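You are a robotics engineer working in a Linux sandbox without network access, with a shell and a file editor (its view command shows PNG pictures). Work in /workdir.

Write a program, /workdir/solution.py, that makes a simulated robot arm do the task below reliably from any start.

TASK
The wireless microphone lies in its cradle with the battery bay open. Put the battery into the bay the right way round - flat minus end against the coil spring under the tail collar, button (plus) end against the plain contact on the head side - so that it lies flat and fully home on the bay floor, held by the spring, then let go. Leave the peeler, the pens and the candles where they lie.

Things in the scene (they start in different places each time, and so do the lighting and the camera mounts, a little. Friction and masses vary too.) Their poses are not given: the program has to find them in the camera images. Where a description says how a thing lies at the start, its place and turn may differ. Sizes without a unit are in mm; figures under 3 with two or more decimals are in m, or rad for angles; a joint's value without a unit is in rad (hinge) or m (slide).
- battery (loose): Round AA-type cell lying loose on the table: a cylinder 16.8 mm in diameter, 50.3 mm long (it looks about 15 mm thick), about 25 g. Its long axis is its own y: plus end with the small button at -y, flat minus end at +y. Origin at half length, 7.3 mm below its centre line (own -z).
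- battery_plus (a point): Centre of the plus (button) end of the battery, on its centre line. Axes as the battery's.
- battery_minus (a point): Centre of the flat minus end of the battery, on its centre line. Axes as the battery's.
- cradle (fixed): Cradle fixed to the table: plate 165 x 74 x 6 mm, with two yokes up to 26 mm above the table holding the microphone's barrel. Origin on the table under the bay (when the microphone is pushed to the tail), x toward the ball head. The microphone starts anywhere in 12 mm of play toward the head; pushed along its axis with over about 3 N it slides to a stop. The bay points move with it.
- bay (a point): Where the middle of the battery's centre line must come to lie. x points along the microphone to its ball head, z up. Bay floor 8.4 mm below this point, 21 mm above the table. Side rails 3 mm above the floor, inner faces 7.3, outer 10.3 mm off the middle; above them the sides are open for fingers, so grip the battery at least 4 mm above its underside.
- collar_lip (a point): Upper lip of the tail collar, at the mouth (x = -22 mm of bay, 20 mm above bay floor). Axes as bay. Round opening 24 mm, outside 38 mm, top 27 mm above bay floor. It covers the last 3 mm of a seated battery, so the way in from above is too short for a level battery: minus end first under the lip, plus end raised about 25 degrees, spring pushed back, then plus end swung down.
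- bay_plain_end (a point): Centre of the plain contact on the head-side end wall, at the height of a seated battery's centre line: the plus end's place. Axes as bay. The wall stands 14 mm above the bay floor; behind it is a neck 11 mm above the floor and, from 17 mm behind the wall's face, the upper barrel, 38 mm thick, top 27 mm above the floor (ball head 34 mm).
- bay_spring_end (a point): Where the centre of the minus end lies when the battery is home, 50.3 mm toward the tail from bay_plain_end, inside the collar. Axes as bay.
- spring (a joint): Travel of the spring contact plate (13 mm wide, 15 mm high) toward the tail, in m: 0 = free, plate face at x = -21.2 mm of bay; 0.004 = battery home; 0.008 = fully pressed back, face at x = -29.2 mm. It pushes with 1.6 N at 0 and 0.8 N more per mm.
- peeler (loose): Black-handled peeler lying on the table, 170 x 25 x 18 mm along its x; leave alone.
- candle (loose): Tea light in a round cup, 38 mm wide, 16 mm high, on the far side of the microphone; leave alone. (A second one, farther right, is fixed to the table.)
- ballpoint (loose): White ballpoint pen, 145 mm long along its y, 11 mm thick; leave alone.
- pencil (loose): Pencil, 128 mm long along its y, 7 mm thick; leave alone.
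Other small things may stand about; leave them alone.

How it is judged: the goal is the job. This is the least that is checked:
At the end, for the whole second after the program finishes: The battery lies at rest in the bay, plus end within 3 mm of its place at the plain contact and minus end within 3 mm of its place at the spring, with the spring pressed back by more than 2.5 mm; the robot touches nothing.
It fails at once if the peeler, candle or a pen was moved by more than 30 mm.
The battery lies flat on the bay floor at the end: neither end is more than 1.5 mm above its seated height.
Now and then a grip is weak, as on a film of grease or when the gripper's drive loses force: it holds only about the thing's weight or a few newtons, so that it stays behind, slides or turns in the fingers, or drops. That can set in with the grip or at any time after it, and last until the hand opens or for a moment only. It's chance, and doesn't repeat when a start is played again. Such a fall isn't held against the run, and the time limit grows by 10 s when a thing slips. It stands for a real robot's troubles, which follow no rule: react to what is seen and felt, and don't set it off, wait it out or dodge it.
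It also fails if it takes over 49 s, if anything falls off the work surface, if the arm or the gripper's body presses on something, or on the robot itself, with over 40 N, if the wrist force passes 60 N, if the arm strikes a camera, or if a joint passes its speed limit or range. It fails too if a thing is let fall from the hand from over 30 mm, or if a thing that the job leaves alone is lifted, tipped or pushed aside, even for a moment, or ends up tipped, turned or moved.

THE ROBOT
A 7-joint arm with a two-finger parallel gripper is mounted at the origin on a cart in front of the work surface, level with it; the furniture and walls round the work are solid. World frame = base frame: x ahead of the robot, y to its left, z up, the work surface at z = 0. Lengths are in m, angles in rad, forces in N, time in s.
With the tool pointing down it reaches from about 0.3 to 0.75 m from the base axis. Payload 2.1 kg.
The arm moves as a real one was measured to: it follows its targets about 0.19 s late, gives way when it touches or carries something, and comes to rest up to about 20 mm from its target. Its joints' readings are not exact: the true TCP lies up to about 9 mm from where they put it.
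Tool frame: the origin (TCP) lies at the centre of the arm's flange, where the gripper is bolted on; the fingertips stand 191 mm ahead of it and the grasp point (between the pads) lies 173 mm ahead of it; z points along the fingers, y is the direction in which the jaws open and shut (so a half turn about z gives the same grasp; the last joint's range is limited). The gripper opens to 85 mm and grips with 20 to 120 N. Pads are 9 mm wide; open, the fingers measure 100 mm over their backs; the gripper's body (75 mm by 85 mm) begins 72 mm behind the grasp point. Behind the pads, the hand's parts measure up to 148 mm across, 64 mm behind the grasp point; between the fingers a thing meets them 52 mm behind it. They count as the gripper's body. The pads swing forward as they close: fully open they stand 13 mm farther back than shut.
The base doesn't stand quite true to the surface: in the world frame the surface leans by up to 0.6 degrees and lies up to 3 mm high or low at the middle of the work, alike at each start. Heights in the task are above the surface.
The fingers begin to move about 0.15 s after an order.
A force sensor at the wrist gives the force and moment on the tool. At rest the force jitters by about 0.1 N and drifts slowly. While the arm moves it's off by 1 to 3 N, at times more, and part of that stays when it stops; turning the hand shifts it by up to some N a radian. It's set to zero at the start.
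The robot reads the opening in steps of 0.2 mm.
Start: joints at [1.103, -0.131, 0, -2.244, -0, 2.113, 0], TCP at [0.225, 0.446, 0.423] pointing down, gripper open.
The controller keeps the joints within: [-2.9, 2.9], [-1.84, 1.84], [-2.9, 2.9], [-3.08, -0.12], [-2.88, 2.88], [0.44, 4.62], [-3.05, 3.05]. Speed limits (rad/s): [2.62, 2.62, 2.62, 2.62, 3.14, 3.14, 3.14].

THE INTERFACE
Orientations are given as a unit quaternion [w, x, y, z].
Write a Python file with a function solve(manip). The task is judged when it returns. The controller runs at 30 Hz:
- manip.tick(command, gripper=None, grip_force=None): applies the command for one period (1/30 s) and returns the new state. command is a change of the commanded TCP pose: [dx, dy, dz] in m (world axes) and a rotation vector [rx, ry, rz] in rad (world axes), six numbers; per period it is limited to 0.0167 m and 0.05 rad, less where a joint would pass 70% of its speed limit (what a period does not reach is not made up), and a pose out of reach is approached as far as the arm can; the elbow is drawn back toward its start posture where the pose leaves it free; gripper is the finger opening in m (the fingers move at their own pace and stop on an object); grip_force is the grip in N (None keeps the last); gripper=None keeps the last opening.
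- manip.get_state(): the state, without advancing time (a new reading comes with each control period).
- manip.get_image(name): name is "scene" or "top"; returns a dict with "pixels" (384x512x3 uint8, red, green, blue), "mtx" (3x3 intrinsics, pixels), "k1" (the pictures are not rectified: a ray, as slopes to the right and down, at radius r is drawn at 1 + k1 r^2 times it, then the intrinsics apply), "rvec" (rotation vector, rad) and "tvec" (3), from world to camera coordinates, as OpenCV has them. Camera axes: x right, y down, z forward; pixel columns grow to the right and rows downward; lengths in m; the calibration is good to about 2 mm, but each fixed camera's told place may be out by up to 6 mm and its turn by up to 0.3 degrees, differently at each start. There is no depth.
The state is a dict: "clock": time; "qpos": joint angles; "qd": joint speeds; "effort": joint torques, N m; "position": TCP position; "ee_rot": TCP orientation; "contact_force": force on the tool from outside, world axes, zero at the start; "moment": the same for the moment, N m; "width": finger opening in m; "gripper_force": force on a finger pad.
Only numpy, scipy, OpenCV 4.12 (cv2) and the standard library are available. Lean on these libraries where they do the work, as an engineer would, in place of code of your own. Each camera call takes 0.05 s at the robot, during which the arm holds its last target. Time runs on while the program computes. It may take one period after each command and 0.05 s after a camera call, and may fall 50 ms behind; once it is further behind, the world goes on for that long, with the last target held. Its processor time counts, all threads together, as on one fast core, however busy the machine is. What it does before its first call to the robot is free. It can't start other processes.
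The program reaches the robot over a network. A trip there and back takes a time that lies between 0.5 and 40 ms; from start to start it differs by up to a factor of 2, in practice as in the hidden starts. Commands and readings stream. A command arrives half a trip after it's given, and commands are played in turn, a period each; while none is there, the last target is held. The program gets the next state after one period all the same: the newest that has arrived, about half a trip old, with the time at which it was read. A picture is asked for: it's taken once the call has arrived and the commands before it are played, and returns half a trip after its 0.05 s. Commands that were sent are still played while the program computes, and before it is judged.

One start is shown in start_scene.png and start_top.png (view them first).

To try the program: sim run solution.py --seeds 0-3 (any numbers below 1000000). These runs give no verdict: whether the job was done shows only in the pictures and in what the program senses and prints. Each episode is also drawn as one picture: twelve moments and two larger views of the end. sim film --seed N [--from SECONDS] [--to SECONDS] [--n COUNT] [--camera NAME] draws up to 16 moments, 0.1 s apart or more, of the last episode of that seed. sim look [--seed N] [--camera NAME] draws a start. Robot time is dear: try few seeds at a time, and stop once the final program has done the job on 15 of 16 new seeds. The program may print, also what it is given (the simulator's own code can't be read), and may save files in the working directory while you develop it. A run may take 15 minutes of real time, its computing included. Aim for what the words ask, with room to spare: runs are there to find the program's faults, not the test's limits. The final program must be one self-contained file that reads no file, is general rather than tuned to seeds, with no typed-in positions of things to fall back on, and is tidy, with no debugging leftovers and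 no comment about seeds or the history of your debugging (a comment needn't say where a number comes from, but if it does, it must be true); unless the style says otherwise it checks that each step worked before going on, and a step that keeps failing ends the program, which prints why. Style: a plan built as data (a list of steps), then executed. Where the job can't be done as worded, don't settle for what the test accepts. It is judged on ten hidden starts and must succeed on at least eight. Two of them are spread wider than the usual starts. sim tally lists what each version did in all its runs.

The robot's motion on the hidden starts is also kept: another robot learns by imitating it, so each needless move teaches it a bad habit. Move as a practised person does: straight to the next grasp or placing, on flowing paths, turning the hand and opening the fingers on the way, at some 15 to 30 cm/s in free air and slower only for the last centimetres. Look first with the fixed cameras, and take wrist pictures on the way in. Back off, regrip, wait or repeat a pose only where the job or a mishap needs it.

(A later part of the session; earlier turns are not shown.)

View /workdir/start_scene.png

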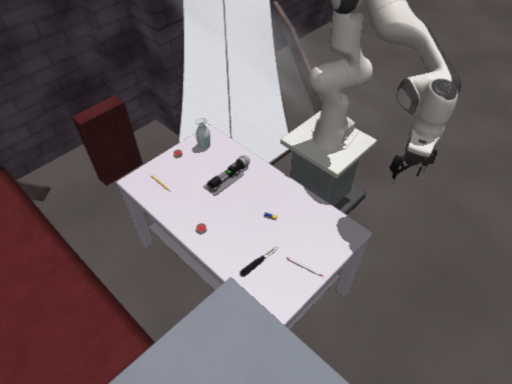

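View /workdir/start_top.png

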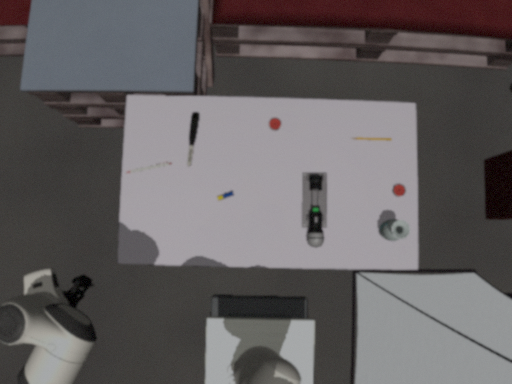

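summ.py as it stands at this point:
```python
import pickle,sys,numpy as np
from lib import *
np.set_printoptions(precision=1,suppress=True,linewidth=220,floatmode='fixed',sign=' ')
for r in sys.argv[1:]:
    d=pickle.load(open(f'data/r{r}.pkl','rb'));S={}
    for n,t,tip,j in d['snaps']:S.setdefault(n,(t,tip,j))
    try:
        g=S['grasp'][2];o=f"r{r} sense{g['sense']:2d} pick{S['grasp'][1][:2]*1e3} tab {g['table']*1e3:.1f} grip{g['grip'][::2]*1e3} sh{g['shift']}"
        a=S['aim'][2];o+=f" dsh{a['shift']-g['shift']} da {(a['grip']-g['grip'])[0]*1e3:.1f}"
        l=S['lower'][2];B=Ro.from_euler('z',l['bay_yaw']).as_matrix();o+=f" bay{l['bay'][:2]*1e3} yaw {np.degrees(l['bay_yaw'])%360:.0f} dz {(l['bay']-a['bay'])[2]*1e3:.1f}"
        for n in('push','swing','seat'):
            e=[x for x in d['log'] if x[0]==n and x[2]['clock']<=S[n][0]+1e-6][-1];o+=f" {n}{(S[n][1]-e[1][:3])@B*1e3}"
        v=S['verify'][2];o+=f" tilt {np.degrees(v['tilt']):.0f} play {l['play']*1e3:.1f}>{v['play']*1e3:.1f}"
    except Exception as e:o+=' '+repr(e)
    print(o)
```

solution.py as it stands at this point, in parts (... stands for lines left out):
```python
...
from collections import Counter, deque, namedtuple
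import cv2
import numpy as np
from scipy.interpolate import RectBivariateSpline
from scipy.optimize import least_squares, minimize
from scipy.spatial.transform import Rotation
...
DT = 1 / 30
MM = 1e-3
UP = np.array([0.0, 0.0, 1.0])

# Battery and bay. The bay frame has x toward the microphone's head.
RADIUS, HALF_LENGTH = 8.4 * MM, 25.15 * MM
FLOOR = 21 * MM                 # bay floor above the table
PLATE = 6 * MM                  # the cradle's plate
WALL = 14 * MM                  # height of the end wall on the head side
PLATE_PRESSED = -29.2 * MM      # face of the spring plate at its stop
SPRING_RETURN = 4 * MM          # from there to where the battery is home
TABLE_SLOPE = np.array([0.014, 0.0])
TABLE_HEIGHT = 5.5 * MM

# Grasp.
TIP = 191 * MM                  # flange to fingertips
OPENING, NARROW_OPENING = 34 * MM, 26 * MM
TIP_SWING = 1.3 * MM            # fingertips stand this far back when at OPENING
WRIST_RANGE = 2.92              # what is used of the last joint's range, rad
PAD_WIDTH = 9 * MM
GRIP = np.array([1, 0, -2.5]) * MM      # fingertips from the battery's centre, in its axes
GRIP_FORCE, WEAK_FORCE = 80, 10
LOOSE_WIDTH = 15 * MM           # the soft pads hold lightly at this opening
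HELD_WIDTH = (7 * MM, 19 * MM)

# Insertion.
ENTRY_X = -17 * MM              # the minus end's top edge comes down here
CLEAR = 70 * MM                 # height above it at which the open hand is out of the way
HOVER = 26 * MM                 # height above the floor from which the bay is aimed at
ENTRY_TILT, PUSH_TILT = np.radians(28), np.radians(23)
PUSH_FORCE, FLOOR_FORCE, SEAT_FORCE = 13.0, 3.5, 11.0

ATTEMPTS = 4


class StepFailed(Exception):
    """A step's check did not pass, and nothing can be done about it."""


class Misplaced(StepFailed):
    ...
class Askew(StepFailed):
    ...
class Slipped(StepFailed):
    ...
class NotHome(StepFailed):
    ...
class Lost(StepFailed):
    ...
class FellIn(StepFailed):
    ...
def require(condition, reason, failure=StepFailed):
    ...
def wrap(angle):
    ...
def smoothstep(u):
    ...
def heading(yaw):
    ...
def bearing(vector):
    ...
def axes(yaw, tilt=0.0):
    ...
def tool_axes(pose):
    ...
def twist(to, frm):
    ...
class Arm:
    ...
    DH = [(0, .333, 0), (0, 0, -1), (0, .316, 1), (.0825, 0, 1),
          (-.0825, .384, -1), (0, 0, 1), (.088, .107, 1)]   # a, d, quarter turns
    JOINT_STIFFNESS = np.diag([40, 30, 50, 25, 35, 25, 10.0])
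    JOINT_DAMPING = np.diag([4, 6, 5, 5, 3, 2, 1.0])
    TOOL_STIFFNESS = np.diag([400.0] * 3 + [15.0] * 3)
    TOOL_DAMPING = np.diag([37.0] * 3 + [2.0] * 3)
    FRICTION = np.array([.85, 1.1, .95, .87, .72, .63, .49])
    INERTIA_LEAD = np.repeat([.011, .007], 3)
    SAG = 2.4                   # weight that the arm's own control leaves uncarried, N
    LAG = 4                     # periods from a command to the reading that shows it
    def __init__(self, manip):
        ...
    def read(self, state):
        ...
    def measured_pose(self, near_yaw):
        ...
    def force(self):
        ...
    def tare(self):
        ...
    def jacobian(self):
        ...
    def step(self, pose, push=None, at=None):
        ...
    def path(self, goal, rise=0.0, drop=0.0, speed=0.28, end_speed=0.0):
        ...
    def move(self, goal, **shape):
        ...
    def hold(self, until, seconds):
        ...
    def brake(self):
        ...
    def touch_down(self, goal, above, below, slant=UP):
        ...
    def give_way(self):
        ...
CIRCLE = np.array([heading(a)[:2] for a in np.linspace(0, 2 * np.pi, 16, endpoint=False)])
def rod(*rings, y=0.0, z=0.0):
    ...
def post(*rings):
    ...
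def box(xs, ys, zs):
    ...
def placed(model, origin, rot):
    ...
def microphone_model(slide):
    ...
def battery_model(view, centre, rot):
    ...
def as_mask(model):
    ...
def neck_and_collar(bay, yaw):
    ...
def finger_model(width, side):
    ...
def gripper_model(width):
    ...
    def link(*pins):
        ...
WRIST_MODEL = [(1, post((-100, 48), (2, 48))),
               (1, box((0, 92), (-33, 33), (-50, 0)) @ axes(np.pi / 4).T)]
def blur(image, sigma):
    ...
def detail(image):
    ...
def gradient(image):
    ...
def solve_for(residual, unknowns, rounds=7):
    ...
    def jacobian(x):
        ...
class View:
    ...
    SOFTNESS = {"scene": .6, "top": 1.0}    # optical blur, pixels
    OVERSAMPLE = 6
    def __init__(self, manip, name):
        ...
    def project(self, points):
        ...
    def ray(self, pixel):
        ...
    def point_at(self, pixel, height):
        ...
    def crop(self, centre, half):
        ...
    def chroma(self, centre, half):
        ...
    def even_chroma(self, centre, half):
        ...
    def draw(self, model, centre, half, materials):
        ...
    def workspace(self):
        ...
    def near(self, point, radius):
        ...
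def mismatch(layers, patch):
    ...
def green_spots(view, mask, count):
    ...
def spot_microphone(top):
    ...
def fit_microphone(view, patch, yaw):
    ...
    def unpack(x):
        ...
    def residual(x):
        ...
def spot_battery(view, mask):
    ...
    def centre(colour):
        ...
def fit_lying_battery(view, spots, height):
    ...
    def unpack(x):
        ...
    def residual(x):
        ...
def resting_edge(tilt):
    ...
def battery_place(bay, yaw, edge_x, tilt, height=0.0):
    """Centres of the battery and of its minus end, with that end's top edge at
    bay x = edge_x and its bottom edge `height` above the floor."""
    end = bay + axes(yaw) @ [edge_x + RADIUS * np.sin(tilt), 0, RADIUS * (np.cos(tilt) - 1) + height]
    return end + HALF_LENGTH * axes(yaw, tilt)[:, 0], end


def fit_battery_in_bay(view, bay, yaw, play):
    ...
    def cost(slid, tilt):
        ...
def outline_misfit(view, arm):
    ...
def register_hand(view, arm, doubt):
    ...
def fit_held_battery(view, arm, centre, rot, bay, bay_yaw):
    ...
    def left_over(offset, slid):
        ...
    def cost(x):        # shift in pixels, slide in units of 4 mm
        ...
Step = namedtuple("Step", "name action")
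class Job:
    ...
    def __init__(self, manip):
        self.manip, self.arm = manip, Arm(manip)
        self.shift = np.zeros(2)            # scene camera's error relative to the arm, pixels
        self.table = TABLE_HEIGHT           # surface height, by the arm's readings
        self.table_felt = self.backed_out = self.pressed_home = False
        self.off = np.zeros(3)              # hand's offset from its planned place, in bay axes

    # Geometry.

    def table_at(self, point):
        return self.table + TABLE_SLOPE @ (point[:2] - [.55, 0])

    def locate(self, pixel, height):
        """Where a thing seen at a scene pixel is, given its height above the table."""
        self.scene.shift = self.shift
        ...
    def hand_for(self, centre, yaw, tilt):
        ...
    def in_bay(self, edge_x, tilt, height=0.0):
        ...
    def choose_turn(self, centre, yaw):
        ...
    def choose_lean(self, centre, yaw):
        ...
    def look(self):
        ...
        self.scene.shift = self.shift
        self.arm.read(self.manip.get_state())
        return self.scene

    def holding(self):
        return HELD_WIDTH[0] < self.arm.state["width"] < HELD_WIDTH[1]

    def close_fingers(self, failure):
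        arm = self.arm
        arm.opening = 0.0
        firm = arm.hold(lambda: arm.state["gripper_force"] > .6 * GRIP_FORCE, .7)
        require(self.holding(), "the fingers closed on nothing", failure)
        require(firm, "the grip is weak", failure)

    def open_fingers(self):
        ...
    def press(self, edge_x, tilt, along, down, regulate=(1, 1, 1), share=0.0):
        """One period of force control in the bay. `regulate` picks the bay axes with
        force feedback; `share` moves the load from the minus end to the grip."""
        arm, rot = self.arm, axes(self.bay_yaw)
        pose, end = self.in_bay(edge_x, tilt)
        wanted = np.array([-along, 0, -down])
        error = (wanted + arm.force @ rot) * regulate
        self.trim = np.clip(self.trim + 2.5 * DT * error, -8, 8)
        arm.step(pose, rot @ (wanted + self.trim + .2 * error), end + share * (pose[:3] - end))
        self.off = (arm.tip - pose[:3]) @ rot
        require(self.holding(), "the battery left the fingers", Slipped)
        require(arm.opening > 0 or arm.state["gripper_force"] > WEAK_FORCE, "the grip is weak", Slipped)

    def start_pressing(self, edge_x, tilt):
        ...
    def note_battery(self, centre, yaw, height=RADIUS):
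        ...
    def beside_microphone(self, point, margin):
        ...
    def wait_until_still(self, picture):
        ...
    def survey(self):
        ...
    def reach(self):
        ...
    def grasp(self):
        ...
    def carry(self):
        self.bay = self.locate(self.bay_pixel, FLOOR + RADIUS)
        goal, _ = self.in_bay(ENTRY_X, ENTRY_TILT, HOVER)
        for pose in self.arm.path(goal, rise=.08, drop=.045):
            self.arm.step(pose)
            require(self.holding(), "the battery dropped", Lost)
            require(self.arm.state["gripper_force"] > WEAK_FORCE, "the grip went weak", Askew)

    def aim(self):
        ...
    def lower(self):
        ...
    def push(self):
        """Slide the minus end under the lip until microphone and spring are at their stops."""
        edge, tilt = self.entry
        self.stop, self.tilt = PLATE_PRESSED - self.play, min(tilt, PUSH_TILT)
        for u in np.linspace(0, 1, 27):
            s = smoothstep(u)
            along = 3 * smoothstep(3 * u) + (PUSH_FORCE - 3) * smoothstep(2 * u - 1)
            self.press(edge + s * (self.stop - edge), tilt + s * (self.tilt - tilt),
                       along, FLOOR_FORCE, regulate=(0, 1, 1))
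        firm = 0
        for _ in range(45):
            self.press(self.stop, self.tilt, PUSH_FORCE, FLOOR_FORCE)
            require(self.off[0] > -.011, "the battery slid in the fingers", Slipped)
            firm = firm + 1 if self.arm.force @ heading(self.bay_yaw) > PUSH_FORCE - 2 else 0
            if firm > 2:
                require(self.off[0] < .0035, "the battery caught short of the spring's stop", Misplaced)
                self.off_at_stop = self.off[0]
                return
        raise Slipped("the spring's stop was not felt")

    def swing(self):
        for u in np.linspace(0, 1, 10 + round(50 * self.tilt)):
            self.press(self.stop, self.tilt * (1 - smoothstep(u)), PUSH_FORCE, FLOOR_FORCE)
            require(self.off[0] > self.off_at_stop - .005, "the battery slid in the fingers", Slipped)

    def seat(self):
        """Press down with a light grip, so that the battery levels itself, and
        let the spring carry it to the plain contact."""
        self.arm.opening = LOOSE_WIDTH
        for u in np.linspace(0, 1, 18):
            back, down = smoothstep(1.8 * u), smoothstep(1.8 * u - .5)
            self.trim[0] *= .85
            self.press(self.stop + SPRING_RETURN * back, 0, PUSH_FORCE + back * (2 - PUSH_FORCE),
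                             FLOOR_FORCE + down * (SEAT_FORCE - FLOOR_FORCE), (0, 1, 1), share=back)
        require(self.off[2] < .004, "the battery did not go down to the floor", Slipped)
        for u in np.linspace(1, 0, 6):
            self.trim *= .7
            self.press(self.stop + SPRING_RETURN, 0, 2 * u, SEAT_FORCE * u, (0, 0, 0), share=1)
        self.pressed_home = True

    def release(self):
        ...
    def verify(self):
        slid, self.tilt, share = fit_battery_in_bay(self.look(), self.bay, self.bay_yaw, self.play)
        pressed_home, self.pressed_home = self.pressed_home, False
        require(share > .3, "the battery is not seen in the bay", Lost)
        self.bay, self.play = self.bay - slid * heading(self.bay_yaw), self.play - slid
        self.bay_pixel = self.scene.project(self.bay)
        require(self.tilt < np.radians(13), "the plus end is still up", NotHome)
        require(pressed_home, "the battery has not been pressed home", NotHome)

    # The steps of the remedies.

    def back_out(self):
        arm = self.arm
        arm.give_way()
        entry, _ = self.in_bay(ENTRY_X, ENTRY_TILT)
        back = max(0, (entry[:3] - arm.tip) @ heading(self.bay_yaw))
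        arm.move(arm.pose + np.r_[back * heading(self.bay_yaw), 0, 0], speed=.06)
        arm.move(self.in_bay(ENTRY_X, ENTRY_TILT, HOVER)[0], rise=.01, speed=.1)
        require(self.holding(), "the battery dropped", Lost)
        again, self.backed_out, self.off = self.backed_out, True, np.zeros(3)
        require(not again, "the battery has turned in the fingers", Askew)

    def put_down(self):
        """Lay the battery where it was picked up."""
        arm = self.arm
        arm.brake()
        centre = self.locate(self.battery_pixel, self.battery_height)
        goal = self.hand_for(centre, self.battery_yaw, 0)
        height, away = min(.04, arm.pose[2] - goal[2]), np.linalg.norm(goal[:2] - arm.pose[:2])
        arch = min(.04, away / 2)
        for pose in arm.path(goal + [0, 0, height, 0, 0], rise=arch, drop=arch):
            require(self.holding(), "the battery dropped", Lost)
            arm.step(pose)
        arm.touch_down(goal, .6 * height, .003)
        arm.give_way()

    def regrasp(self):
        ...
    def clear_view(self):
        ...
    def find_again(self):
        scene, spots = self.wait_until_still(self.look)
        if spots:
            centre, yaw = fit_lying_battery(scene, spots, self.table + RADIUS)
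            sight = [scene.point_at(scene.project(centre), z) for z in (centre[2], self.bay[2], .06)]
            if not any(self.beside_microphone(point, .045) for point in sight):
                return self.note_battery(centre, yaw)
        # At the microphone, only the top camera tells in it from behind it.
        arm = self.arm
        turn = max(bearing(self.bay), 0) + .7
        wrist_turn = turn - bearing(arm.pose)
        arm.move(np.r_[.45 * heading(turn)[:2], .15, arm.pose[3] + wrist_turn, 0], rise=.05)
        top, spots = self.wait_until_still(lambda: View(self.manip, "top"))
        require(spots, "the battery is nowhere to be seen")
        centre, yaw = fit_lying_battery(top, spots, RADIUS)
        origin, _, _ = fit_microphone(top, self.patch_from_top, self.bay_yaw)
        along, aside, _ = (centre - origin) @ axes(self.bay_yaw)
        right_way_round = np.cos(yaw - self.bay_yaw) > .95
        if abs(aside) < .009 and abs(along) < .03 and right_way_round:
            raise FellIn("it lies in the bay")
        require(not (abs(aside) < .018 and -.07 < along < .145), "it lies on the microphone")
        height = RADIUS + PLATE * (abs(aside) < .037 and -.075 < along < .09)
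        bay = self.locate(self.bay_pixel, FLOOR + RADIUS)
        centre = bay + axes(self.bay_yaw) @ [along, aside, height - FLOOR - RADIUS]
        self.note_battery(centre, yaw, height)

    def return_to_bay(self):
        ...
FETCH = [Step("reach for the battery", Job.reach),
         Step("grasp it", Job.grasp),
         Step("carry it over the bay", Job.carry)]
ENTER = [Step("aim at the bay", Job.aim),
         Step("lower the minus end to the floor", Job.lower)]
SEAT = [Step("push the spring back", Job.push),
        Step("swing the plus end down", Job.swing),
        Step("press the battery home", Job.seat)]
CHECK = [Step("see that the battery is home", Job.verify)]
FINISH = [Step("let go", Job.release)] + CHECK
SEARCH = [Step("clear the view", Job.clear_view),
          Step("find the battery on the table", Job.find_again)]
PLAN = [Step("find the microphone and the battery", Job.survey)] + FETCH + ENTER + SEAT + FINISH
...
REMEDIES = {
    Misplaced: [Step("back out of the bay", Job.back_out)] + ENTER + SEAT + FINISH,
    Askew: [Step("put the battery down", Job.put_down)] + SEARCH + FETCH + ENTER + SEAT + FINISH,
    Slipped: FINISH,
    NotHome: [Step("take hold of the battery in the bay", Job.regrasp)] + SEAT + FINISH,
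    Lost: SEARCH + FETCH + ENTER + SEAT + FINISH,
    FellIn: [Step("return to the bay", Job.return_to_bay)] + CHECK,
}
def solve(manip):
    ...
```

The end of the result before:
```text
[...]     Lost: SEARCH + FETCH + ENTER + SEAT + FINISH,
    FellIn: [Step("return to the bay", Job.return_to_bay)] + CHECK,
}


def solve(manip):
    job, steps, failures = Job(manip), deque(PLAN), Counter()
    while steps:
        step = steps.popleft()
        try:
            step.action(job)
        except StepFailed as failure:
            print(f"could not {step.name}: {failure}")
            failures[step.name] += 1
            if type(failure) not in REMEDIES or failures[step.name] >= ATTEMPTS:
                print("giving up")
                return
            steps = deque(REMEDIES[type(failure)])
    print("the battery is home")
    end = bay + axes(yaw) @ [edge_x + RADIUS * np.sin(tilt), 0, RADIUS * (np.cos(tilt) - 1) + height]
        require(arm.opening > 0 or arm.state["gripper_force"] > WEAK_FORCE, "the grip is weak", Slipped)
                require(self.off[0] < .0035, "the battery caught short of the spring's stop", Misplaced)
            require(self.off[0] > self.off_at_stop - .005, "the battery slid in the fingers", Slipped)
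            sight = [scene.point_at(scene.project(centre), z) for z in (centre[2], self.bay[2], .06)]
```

```bash
cd /workdir; python3 - <<'E'
exec(open('/workdir/ed.py').read())
rep("PLATE_PRESSED = -29.2 * MM      #","SPRING_STOP = -29.2 * MM        #");rep("PLATE_PRESSED","SPRING_STOP")
between("TABLE_SLOPE =","# Grasp.",'''
# The surface as the arm's readings have it: height at the middle of the work, and slope.
WORK_MIDDLE, TABLE_HEIGHT, TABLE_SLOPE = np.array([.55, 0]), 5.5 * MM, np.array([.014, 0])

''')
rep("(point[:2] - [.55, 0])","(point[:2] - WORK_MIDDLE)")
between("CLEAR = 70","ENTRY_TILT, PUSH_TILT",'''HOVER = 26 * MM                 # height above the floor from which the bay is aimed at
CLEAR = 70 * MM                 # the open hand rises this far off the battery
''')
rep("ATTEMPTS = 4","ATTEMPTS = 4                    # failures of one step that end the program")
rep("    end = bay + axes(yaw) @ [edge_x + RADIUS * np.sin(tilt), 0, RADIUS * (np.cos(tilt) - 1) + height]\n","    end = [edge_x + RADIUS * np.sin(tilt), 0, RADIUS * (np.cos(tilt) - 1) + height]\n    end = bay + axes(yaw) @ end\n")
rep('''        require(arm.opening > 0 or arm.state["gripper_force"] > WEAK_FORCE, "the grip is weak", Slipped)''','''        require(arm.opening == LOOSE_WIDTH or self.gripping(), "the grip went weak", Slipped)''')
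rep('''require(self.arm.state["gripper_force"] > WEAK_FORCE, "the grip''','''require(self.gripping(), "the grip''')
rep("    def close_fingers",'''    def gripping(self):
        return self.arm.state["gripper_force"] > WEAK_FORCE

    def close_fingers''')
rep('"the battery caught short of the spring\'s stop"','"the battery caught on the collar"')
rep('''            require(self.off[0] > self.off_at_stop - .005, "the battery slid in the fingers", Slipped)''','''            slid = self.off_at_stop - self.off[0]
            require(slid < .005, "the battery slid in the fingers", Slipped)''')
rep('''            sight = [scene.point_at(scene.project(centre), z) for z in (centre[2], self.bay[2], .06)]''','''            pixel = scene.project(centre)
            sight = [scene.point_at(pixel, z) for z in (centre[2], self.bay[2], .06)]''')
rep("                             FLOOR_FORCE + down","                       FLOOR_FORCE + down")
rep("require(self.tilt < np.radians(13)","require(self.tilt < np.radians(15)")
rep("        # At the microphone, only the top camera tells in it from behind it.\n","        # Only the top camera can tell in the bay from behind it, so the arm steps aside.\n")
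rep("        self.off = np.zeros(3)              # hand's offset from its planned place, in bay axes\n",'''        self.off = np.zeros(3)              # hand's offset from its planned place, in bay axes
        self.scene = None                   # the newest scene picture
        self.bay = self.bay_pixel = self.bay_yaw = self.patch_from_top = None
        self.play = None                    # how far the microphone can still slide to the tail
        self.battery_pixel = self.battery_yaw = self.battery_height = None
        self.sense = None                   # +1 if the tool's x axis points to the plus end
        self.grip = self.lean = self.planned_lean = None
        self.entry = self.stop = self.tilt = self.off_at_stop = None
        self.trim = None                    # integral term of the force control
''')
rep("    def back_out(self):\n",'    def back_out(self):\n        """Withdraw to the aiming pose. A second miss means the battery is not held as thought."""\n')
rep('''        arm.touch_down(goal, .6 * height, .003)
''','''        require(arm.touch_down(goal, .6 * height, .008), "the table was not felt", Lost)
''')
save()
E
awk 'length>100' solution.py; sed -n 362,560p solution.py; echo "{}" > opts.txt; sim run dev.py --seeds 20-25 | grep -v drawn; python3 summ.py 20 21 22 23 24 25
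```

```text
    side = [link((13.2, 71.9, 5.2, 19.3), (y, z, 5.2, 12)),
            link((y, z, 5.2, 11.7), (*knuckle, 5.1, 11.7)),
            link((*knuckle, 5.1, 11.7), (*elbow, 6.4, 11.7)),
            link((*drive, 7, 5), (*elbow, 6, 5)),
            box((-6.5, 6.5), (y + 1.2, y + 5.4), (z, z + 34.6))]
    body = [post((0, 37.5), (44.6, 37.5), (48, 28)),
            np.vstack([box((-13, 13), (-19.7, 19.7), (45, 98.7)),
                       link((30.1, 67.5, 10.3, 13), (-30.1, 67.5, 10.3, 13))])]
    return [(1, points) for points in body + side + [p * [1, -1, 1] for p in side]]


WRIST_MODEL = [(1, post((-100, 48), (2, 48))),
               (1, box((0, 92), (-33, 33), (-50, 0)) @ axes(np.pi / 4).T)]


# ---------------------------------------------------------------- pictures

def blur(image, sigma):
    return cv2.GaussianBlur(image, (0, 0), sigma)


def detail(image):
    """The image without its slow changes, such as haze and broad shading."""
    return image - blur(image, 1.5)


def gradient(image):
    return np.dstack([cv2.Sobel(image, cv2.CV_32F, *order) for order in ((1, 0), (0, 1))]) / 8


def solve_for(residual, unknowns, rounds=7):
    """Least squares from zero on drawn models; unknowns are scaled so that 1 is about a mm."""
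    def jacobian(x):
        return np.column_stack([residual(x + s) - residual(x - s) for s in .5 * np.eye(unknowns)])

    return least_squares(residual, np.zeros(unknowns), jacobian, x_scale=3, loss="soft_l1",
                         f_scale=4, max_nfev=rounds).x


class View:
    """One picture with its camera's geometry."""

    SOFTNESS = {"scene": .6, "top": 1.0}    # optical blur, pixels
    OVERSAMPLE = 6

    def __init__(self, manip, name):
        shot = manip.get_image(name)
        self.pixels = shot["pixels"].astype(np.float32)
        self.matrix, self.k1 = np.array(shot["mtx"], float), shot["k1"]
        self.rot = Rotation.from_rotvec(np.ravel(shot["rvec"])).as_matrix()
        self.origin = -self.rot.T @ np.ravel(shot["tvec"])
        self.softness = self.SOFTNESS[name]
        self.shift = np.zeros(2)            # correction to the calibration, pixels

    def project(self, points):
        local = (np.asarray(points) - self.origin) @ self.rot.T
        slope = local[..., :2] / local[..., 2:]
        slope = slope * (1 + self.k1 * np.sum(slope ** 2, axis=-1, keepdims=True))
        return slope @ self.matrix[:2, :2].T + self.matrix[:2, 2] + self.shift

    def ray(self, pixel):
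        slope = cv2.undistortPoints(np.reshape(pixel - self.shift, (1, 1, 2)), self.matrix,
                                    np.array([self.k1, 0, 0, 0])).ravel()
        return np.r_[slope, 1] @ self.rot

    def point_at(self, pixel, height):
        ray = self.ray(pixel)
        return self.origin + ray * (height - self.origin[2]) / ray[2]

    def crop(self, centre, half):
        return cv2.getRectSubPix(self.pixels, (2 * half + 1,) * 2, tuple(np.round(centre)))

    def chroma(self, centre, half):
        """Colour without brightness: the table and the shadows on it come out as zero."""
        patch = self.crop(centre, half)
        white = np.median(self.crop(centre, 25), axis=(0, 1))
        red, green, blue = np.moveaxis(patch * white.mean() / white, 2, 0)
        return np.dstack([red - green, (red + green) / 2 - blue])

    def even_chroma(self, centre, half):
        """Chroma that is about as strong in shadow as in light."""
        light = self.crop(centre, half).mean(axis=2, keepdims=True)
        return self.chroma(centre, half) / (light - .7 * light.min() + 5)

    def draw(self, model, centre, half, materials):
        """The share of each pixel of a crop that each material covers."""
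        size, scale = 2 * half + 1, self.OVERSAMPLE
        labels = np.zeros((size * scale,) * 2, np.uint8)
        for material, points in model:
            corners = (self.project(points) - np.round(centre) + half + .5) * scale - .5
            hull = cv2.convexHull(np.round(corners * 16).astype(np.int32))
            cv2.fillConvexPoly(labels, hull, material, shift=4)
        layers = [cv2.resize(cv2.compare(labels, m + 1, cv2.CMP_EQ), (size, size),
                             interpolation=cv2.INTER_AREA) for m in range(materials)]
        return np.dstack([blur(layer.astype(np.float32) / 255, self.softness) for layer in layers])

    def workspace(self):
        """Mask of the table-level area that the arm can work in."""
        outline = [[x, y, 0] for x in (.25, .85) for y in (-.55, 0, .55)]
        mask = np.zeros(self.pixels.shape[:2], np.float32)
        return cv2.fillConvexPoly(mask, cv2.convexHull(self.project(outline).astype(np.int32)), 1)

    def near(self, point, radius):
        centre = tuple(int(v) for v in self.project(point))
        return cv2.circle(np.zeros(self.pixels.shape[:2], np.float32), centre, radius, 1, -1)


def mismatch(layers, patch):
    """What is left of a patch once each layer has been given its best colour."""
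    layers, patch = layers.reshape(-1, layers.shape[2]), patch.reshape(-1, patch.shape[2])
    colours = np.linalg.solve(layers.T @ layers + 1e-3 * np.eye(layers.shape[1]), layers.T @ patch)
    return (layers @ colours - patch).ravel().astype(float)


def green_spots(view, mask, count):
    red, green, blue = cv2.split(view.pixels)
    greenness = blur(green - np.maximum(red, blue), 1) * mask
    for _ in range(count):
        _, strength, _, pixel = cv2.minMaxLoc(greenness)
        if strength > 10:
            yield np.array(pixel, float)
        cv2.circle(greenness, pixel, 8, 0, -1)


def spot_microphone(top):
    """Rough place of the green patch on the neck, and the heading of the head:
    along the right line the barrel and collar are dark, the bay and head light."""
    dark, light = [14, 45, 55, -65, -80, -90], [-20, -35, 80, 100]
    weights = np.r_[np.full(len(dark), -1 / len(dark)), np.full(len(light), 1 / len(light))]
    yaws = np.radians(np.arange(0, 360, 2))
    offsets = np.array([np.outer(dark + light, heading(yaw)) * MM for yaw in yaws])
    grey = blur(top.pixels.mean(axis=2), 1.5)
    found = []
    for pixel in green_spots(top, top.workspace(), 3):
        patch = top.point_at(pixel, .032)
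        samples = cv2.remap(grey, top.project(patch + offsets).astype(np.float32), None,
                            cv2.INTER_LINEAR)
        score = samples @ weights
        found.append((score.max(), patch, yaws[score.argmax()]))
    require(found, "the microphone is not in the top picture")
    return max(found, key=lambda entry: entry[0])[1:]


def fit_microphone(view, patch, yaw):
    """Point on the table under the bay, heading, and play left toward the tail."""
    pixel = next(green_spots(view, view.near(patch, 12), 1), None)
    require(pixel is not None, "the microphone is hidden")
    start = view.point_at(pixel, .032) - .034 * heading(yaw)
    seen = detail(view.crop(pixel, 36))

    def unpack(x):
        return np.r_[start[:2] + x[:2] * MM, 0], yaw + x[2] / 100, 6 + x[3]

    def residual(x):
        origin, turn, slide = unpack(x)
        model = placed(microphone_model(slide), origin, axes(turn))
        return mismatch(detail(view.draw(model, pixel, 36, 6)), seen)

    origin, yaw, slide = unpack(solve_for(residual, 4))
    return origin, yaw, np.clip(slide, 0, 12) * MM


def spot_battery(view, mask):
    """Pixels of the blue and the yellow part, or None: the bluest spot with yellow beside it."""
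    red, green, blue = cv2.split(view.pixels - cv2.blur(view.pixels, (25, 25)))
    blueness = blur(blue - (red + green) / 2 - np.abs(red - green) / 4, 1)
    yellowness = blur(np.minimum(red, green) - blue, 1)
    beside = cv2.dilate(yellowness, cv2.getStructuringElement(cv2.MORPH_ELLIPSE, (19, 19)))
    _, strength, _, pixel = cv2.minMaxLoc(np.sqrt(blueness.clip(0) * beside.clip(0)) * mask)
    if strength < 12:
        return None

    def centre(colour):
        window = cv2.getRectSubPix(colour, (25, 25), pixel)
        moments = cv2.moments((window - window.max() / 2).clip(0))
        return np.array([moments["m10"], moments["m01"]]) / moments["m00"] + pixel - 12

    return centre(blueness), centre(yellowness)


def fit_lying_battery(view, spots, height):
    """Centre and heading of a battery that lies level at a known height."""
    blue, yellow = (view.point_at(pixel, height) for pixel in spots)
    start, yaw = .69 * blue + .31 * yellow, bearing(blue - yellow)
    pixel = view.project(start)
    seen = view.chroma(pixel, 14)

    def unpack(x):
        return start + np.r_[x[:2], 0] * MM, yaw + x[2] / 20

    def residual(x):
        centre, turn = unpack(x)
        return mismatch(view.draw(battery_model(view, centre, axes(turn)), pixel, 14, 2), seen)

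    return unpack(solve_for(residual, 3))


def resting_edge(tilt):
    """Bay x of the minus end's top edge, for a battery that stands on the floor
seed 20: ran (13.77 s, 0.38 s of it while the program computed)
  peaks (forces smoothed over 0.04 s; joint_speed as a share of its limit): {'wrist_N': 14.73, 'joint_speed': 0.4}
  printed:
    the battery is home
    r22 survey:0.1 reach:2.4 grasp:4.3 carry:7.7 aim:7.8 lower:8.6 push:9.6 swing:10.6 seat:11.4 release:12.4 verify:12.4
seed 21: ran (12.87 s, 0.31 s of it while the program computed)
  peaks (forces smoothed over 0.04 s; joint_speed as a share of its limit): {'wrist_N': 15.89, 'joint_speed': 0.64}
  printed:
    the battery is home
    r20 survey:0.1 reach:2.7 grasp:4.7 carry:6.8 aim:6.8 lower:7.7 push:8.7 swing:9.7 seat:10.5 release:11.5 verify:11.5
seed 22: ran (12.17 s, 0.28 s of it while the program computed)
  peaks (forces smoothed over 0.04 s; joint_speed as a share of its limit): {'wrist_N': 14.83, 'joint_speed': 0.39}
  printed:
    the battery is home
    r23 survey:0.1 reach:2.6 grasp:4.5 carry:5.9 aim:6.0 lower:7.0 push:8.0 swing:9.0 seat:9.8 release:10.8 verify:10.8
seed 23: ran (13.14 s, 0.34 s of it while the program computed)
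  peaks (forces smoothed over 0.04 s; joint_speed as a share of its limit): {'wrist_N': 15.19, 'joint_speed': 0.54}
  printed:
    the battery is home
    r21 survey:0.1 reach:2.6 grasp:4.5 carry:7.0 aim:7.1 lower:8.0 push:9.0 swing:10.0 seat:10.8 release:11.7 verify:11.8
seed 24: ran (12.53 s, 0.31 s of it while the program computed)
  peaks (forces smoothed over 0.04 s; joint_speed as a share of its limit): {'wrist_N': 15.77, 'joint_speed': 0.66}
  printed:
    the battery is home
    r24 survey:0.1 reach:2.9 grasp:4.8 carry:6.5 aim:6.5 lower:7.4 push:8.4 swing:9.4 seat:10.2 release:11.2 verify:11.2
seed 25: ran (15.77 s, 0.42 s of it while the program computed)
  peaks (forces smoothed over 0.04 s; joint_speed as a share of its limit): {'wrist_N': 16.73, 'joint_speed': 0.41}
  printed:
    could not push the spring back: the battery caught on the collar
    the battery is home
    r25 survey:0.1 reach:2.4 grasp:4.3 carry:6.8 aim:6.8 lower:7.5 push:8.5 back_out:9.5 aim:9.5 lower:10.6 push:11.6 swing:12.6 seat:13.4 release:14.3 verify:14.4
6 run
r20 sense 1 pick[ 621.5  201.3] tab 5.4 grip[ 3.9 -2.9] sh[ 0.4  0.1] dsh[ 0.6  1.4] da 2.0 bay[ 523.6 -151.2] yaw 138 dz 0.5 push[-4.9 -0.9  1.3] swing[-2.5 -4.4  2.0] seat[-1.4 -3.8  0.4] tilt 0 play 6.1>0.0
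r21 sense-1 pick[ 489.0   98.4] tab 5.4 grip[ 0.7 -2.3] sh[ 1.5  0.0] dsh[ 1.3  1.6] da -2.5 bay[606.1 -73.9] yaw 170 dz -0.2 push[-2.2 -1.4  0.8] swing[-1.5 -4.2  1.8] seat[-0.9 -4.5  0.1] tilt 0 play 9.4>1.0
r22 sense 1 pick[ 504.4  218.3] tab 5.7 grip[ 3.8 -2.4] sh[ 0.6 -0.7] dsh[ 0.9  0.8] da 0.9 bay[ 580.3 -162.0] yaw 185 dz 0.5 push[ 0.6  0.4  0.6] swing[ 1.2 -1.5  1.5] seat[ 1.9 -0.7 -0.3] tilt 0 play 6.7>3.0
r23 sense-1 pick[ 544.1  142.4] tab 5.6 grip[-0.5 -1.9] sh[ 3.1 -0.4] dsh[ 0.5  1.0] da -1.1 bay[605.6 -63.3] yaw 191 dz -0.2 push[-2.3 -0.0  0.6] swing[-1.9 -2.4  2.1] seat[-0.9 -1.7 -0.0] tilt 2 play 5.8>0.0
r24 sense-1 pick[ 546.2  194.3] tab 5.6 grip[ 0.3 -2.2] sh[ 0.9 -0.1] dsh[ 0.5  0.8] da 0.6 bay[472.4 -46.2] yaw 172 dz -0.4 push[-4.3 -1.1  0.9] swing[-3.3 -4.2  1.7] seat[-2.3 -4.5  0.6] tilt 0 play 6.0>1.0
r25 sense-1 pick[ 539.3  292.6] tab 5.3 grip[-0.4 -2.3] sh[ 2.0 -1.1] dsh[ 1.4  1.1] da -0.5 bay[ 520.4 -231.4] yaw 188 dz 3.6 push[ 7.3 -1.4  1.1] swing[-2.4  1.0  1.8] seat[-2.0  1.1  0.7] tilt 10 play 0.0>0.0
```

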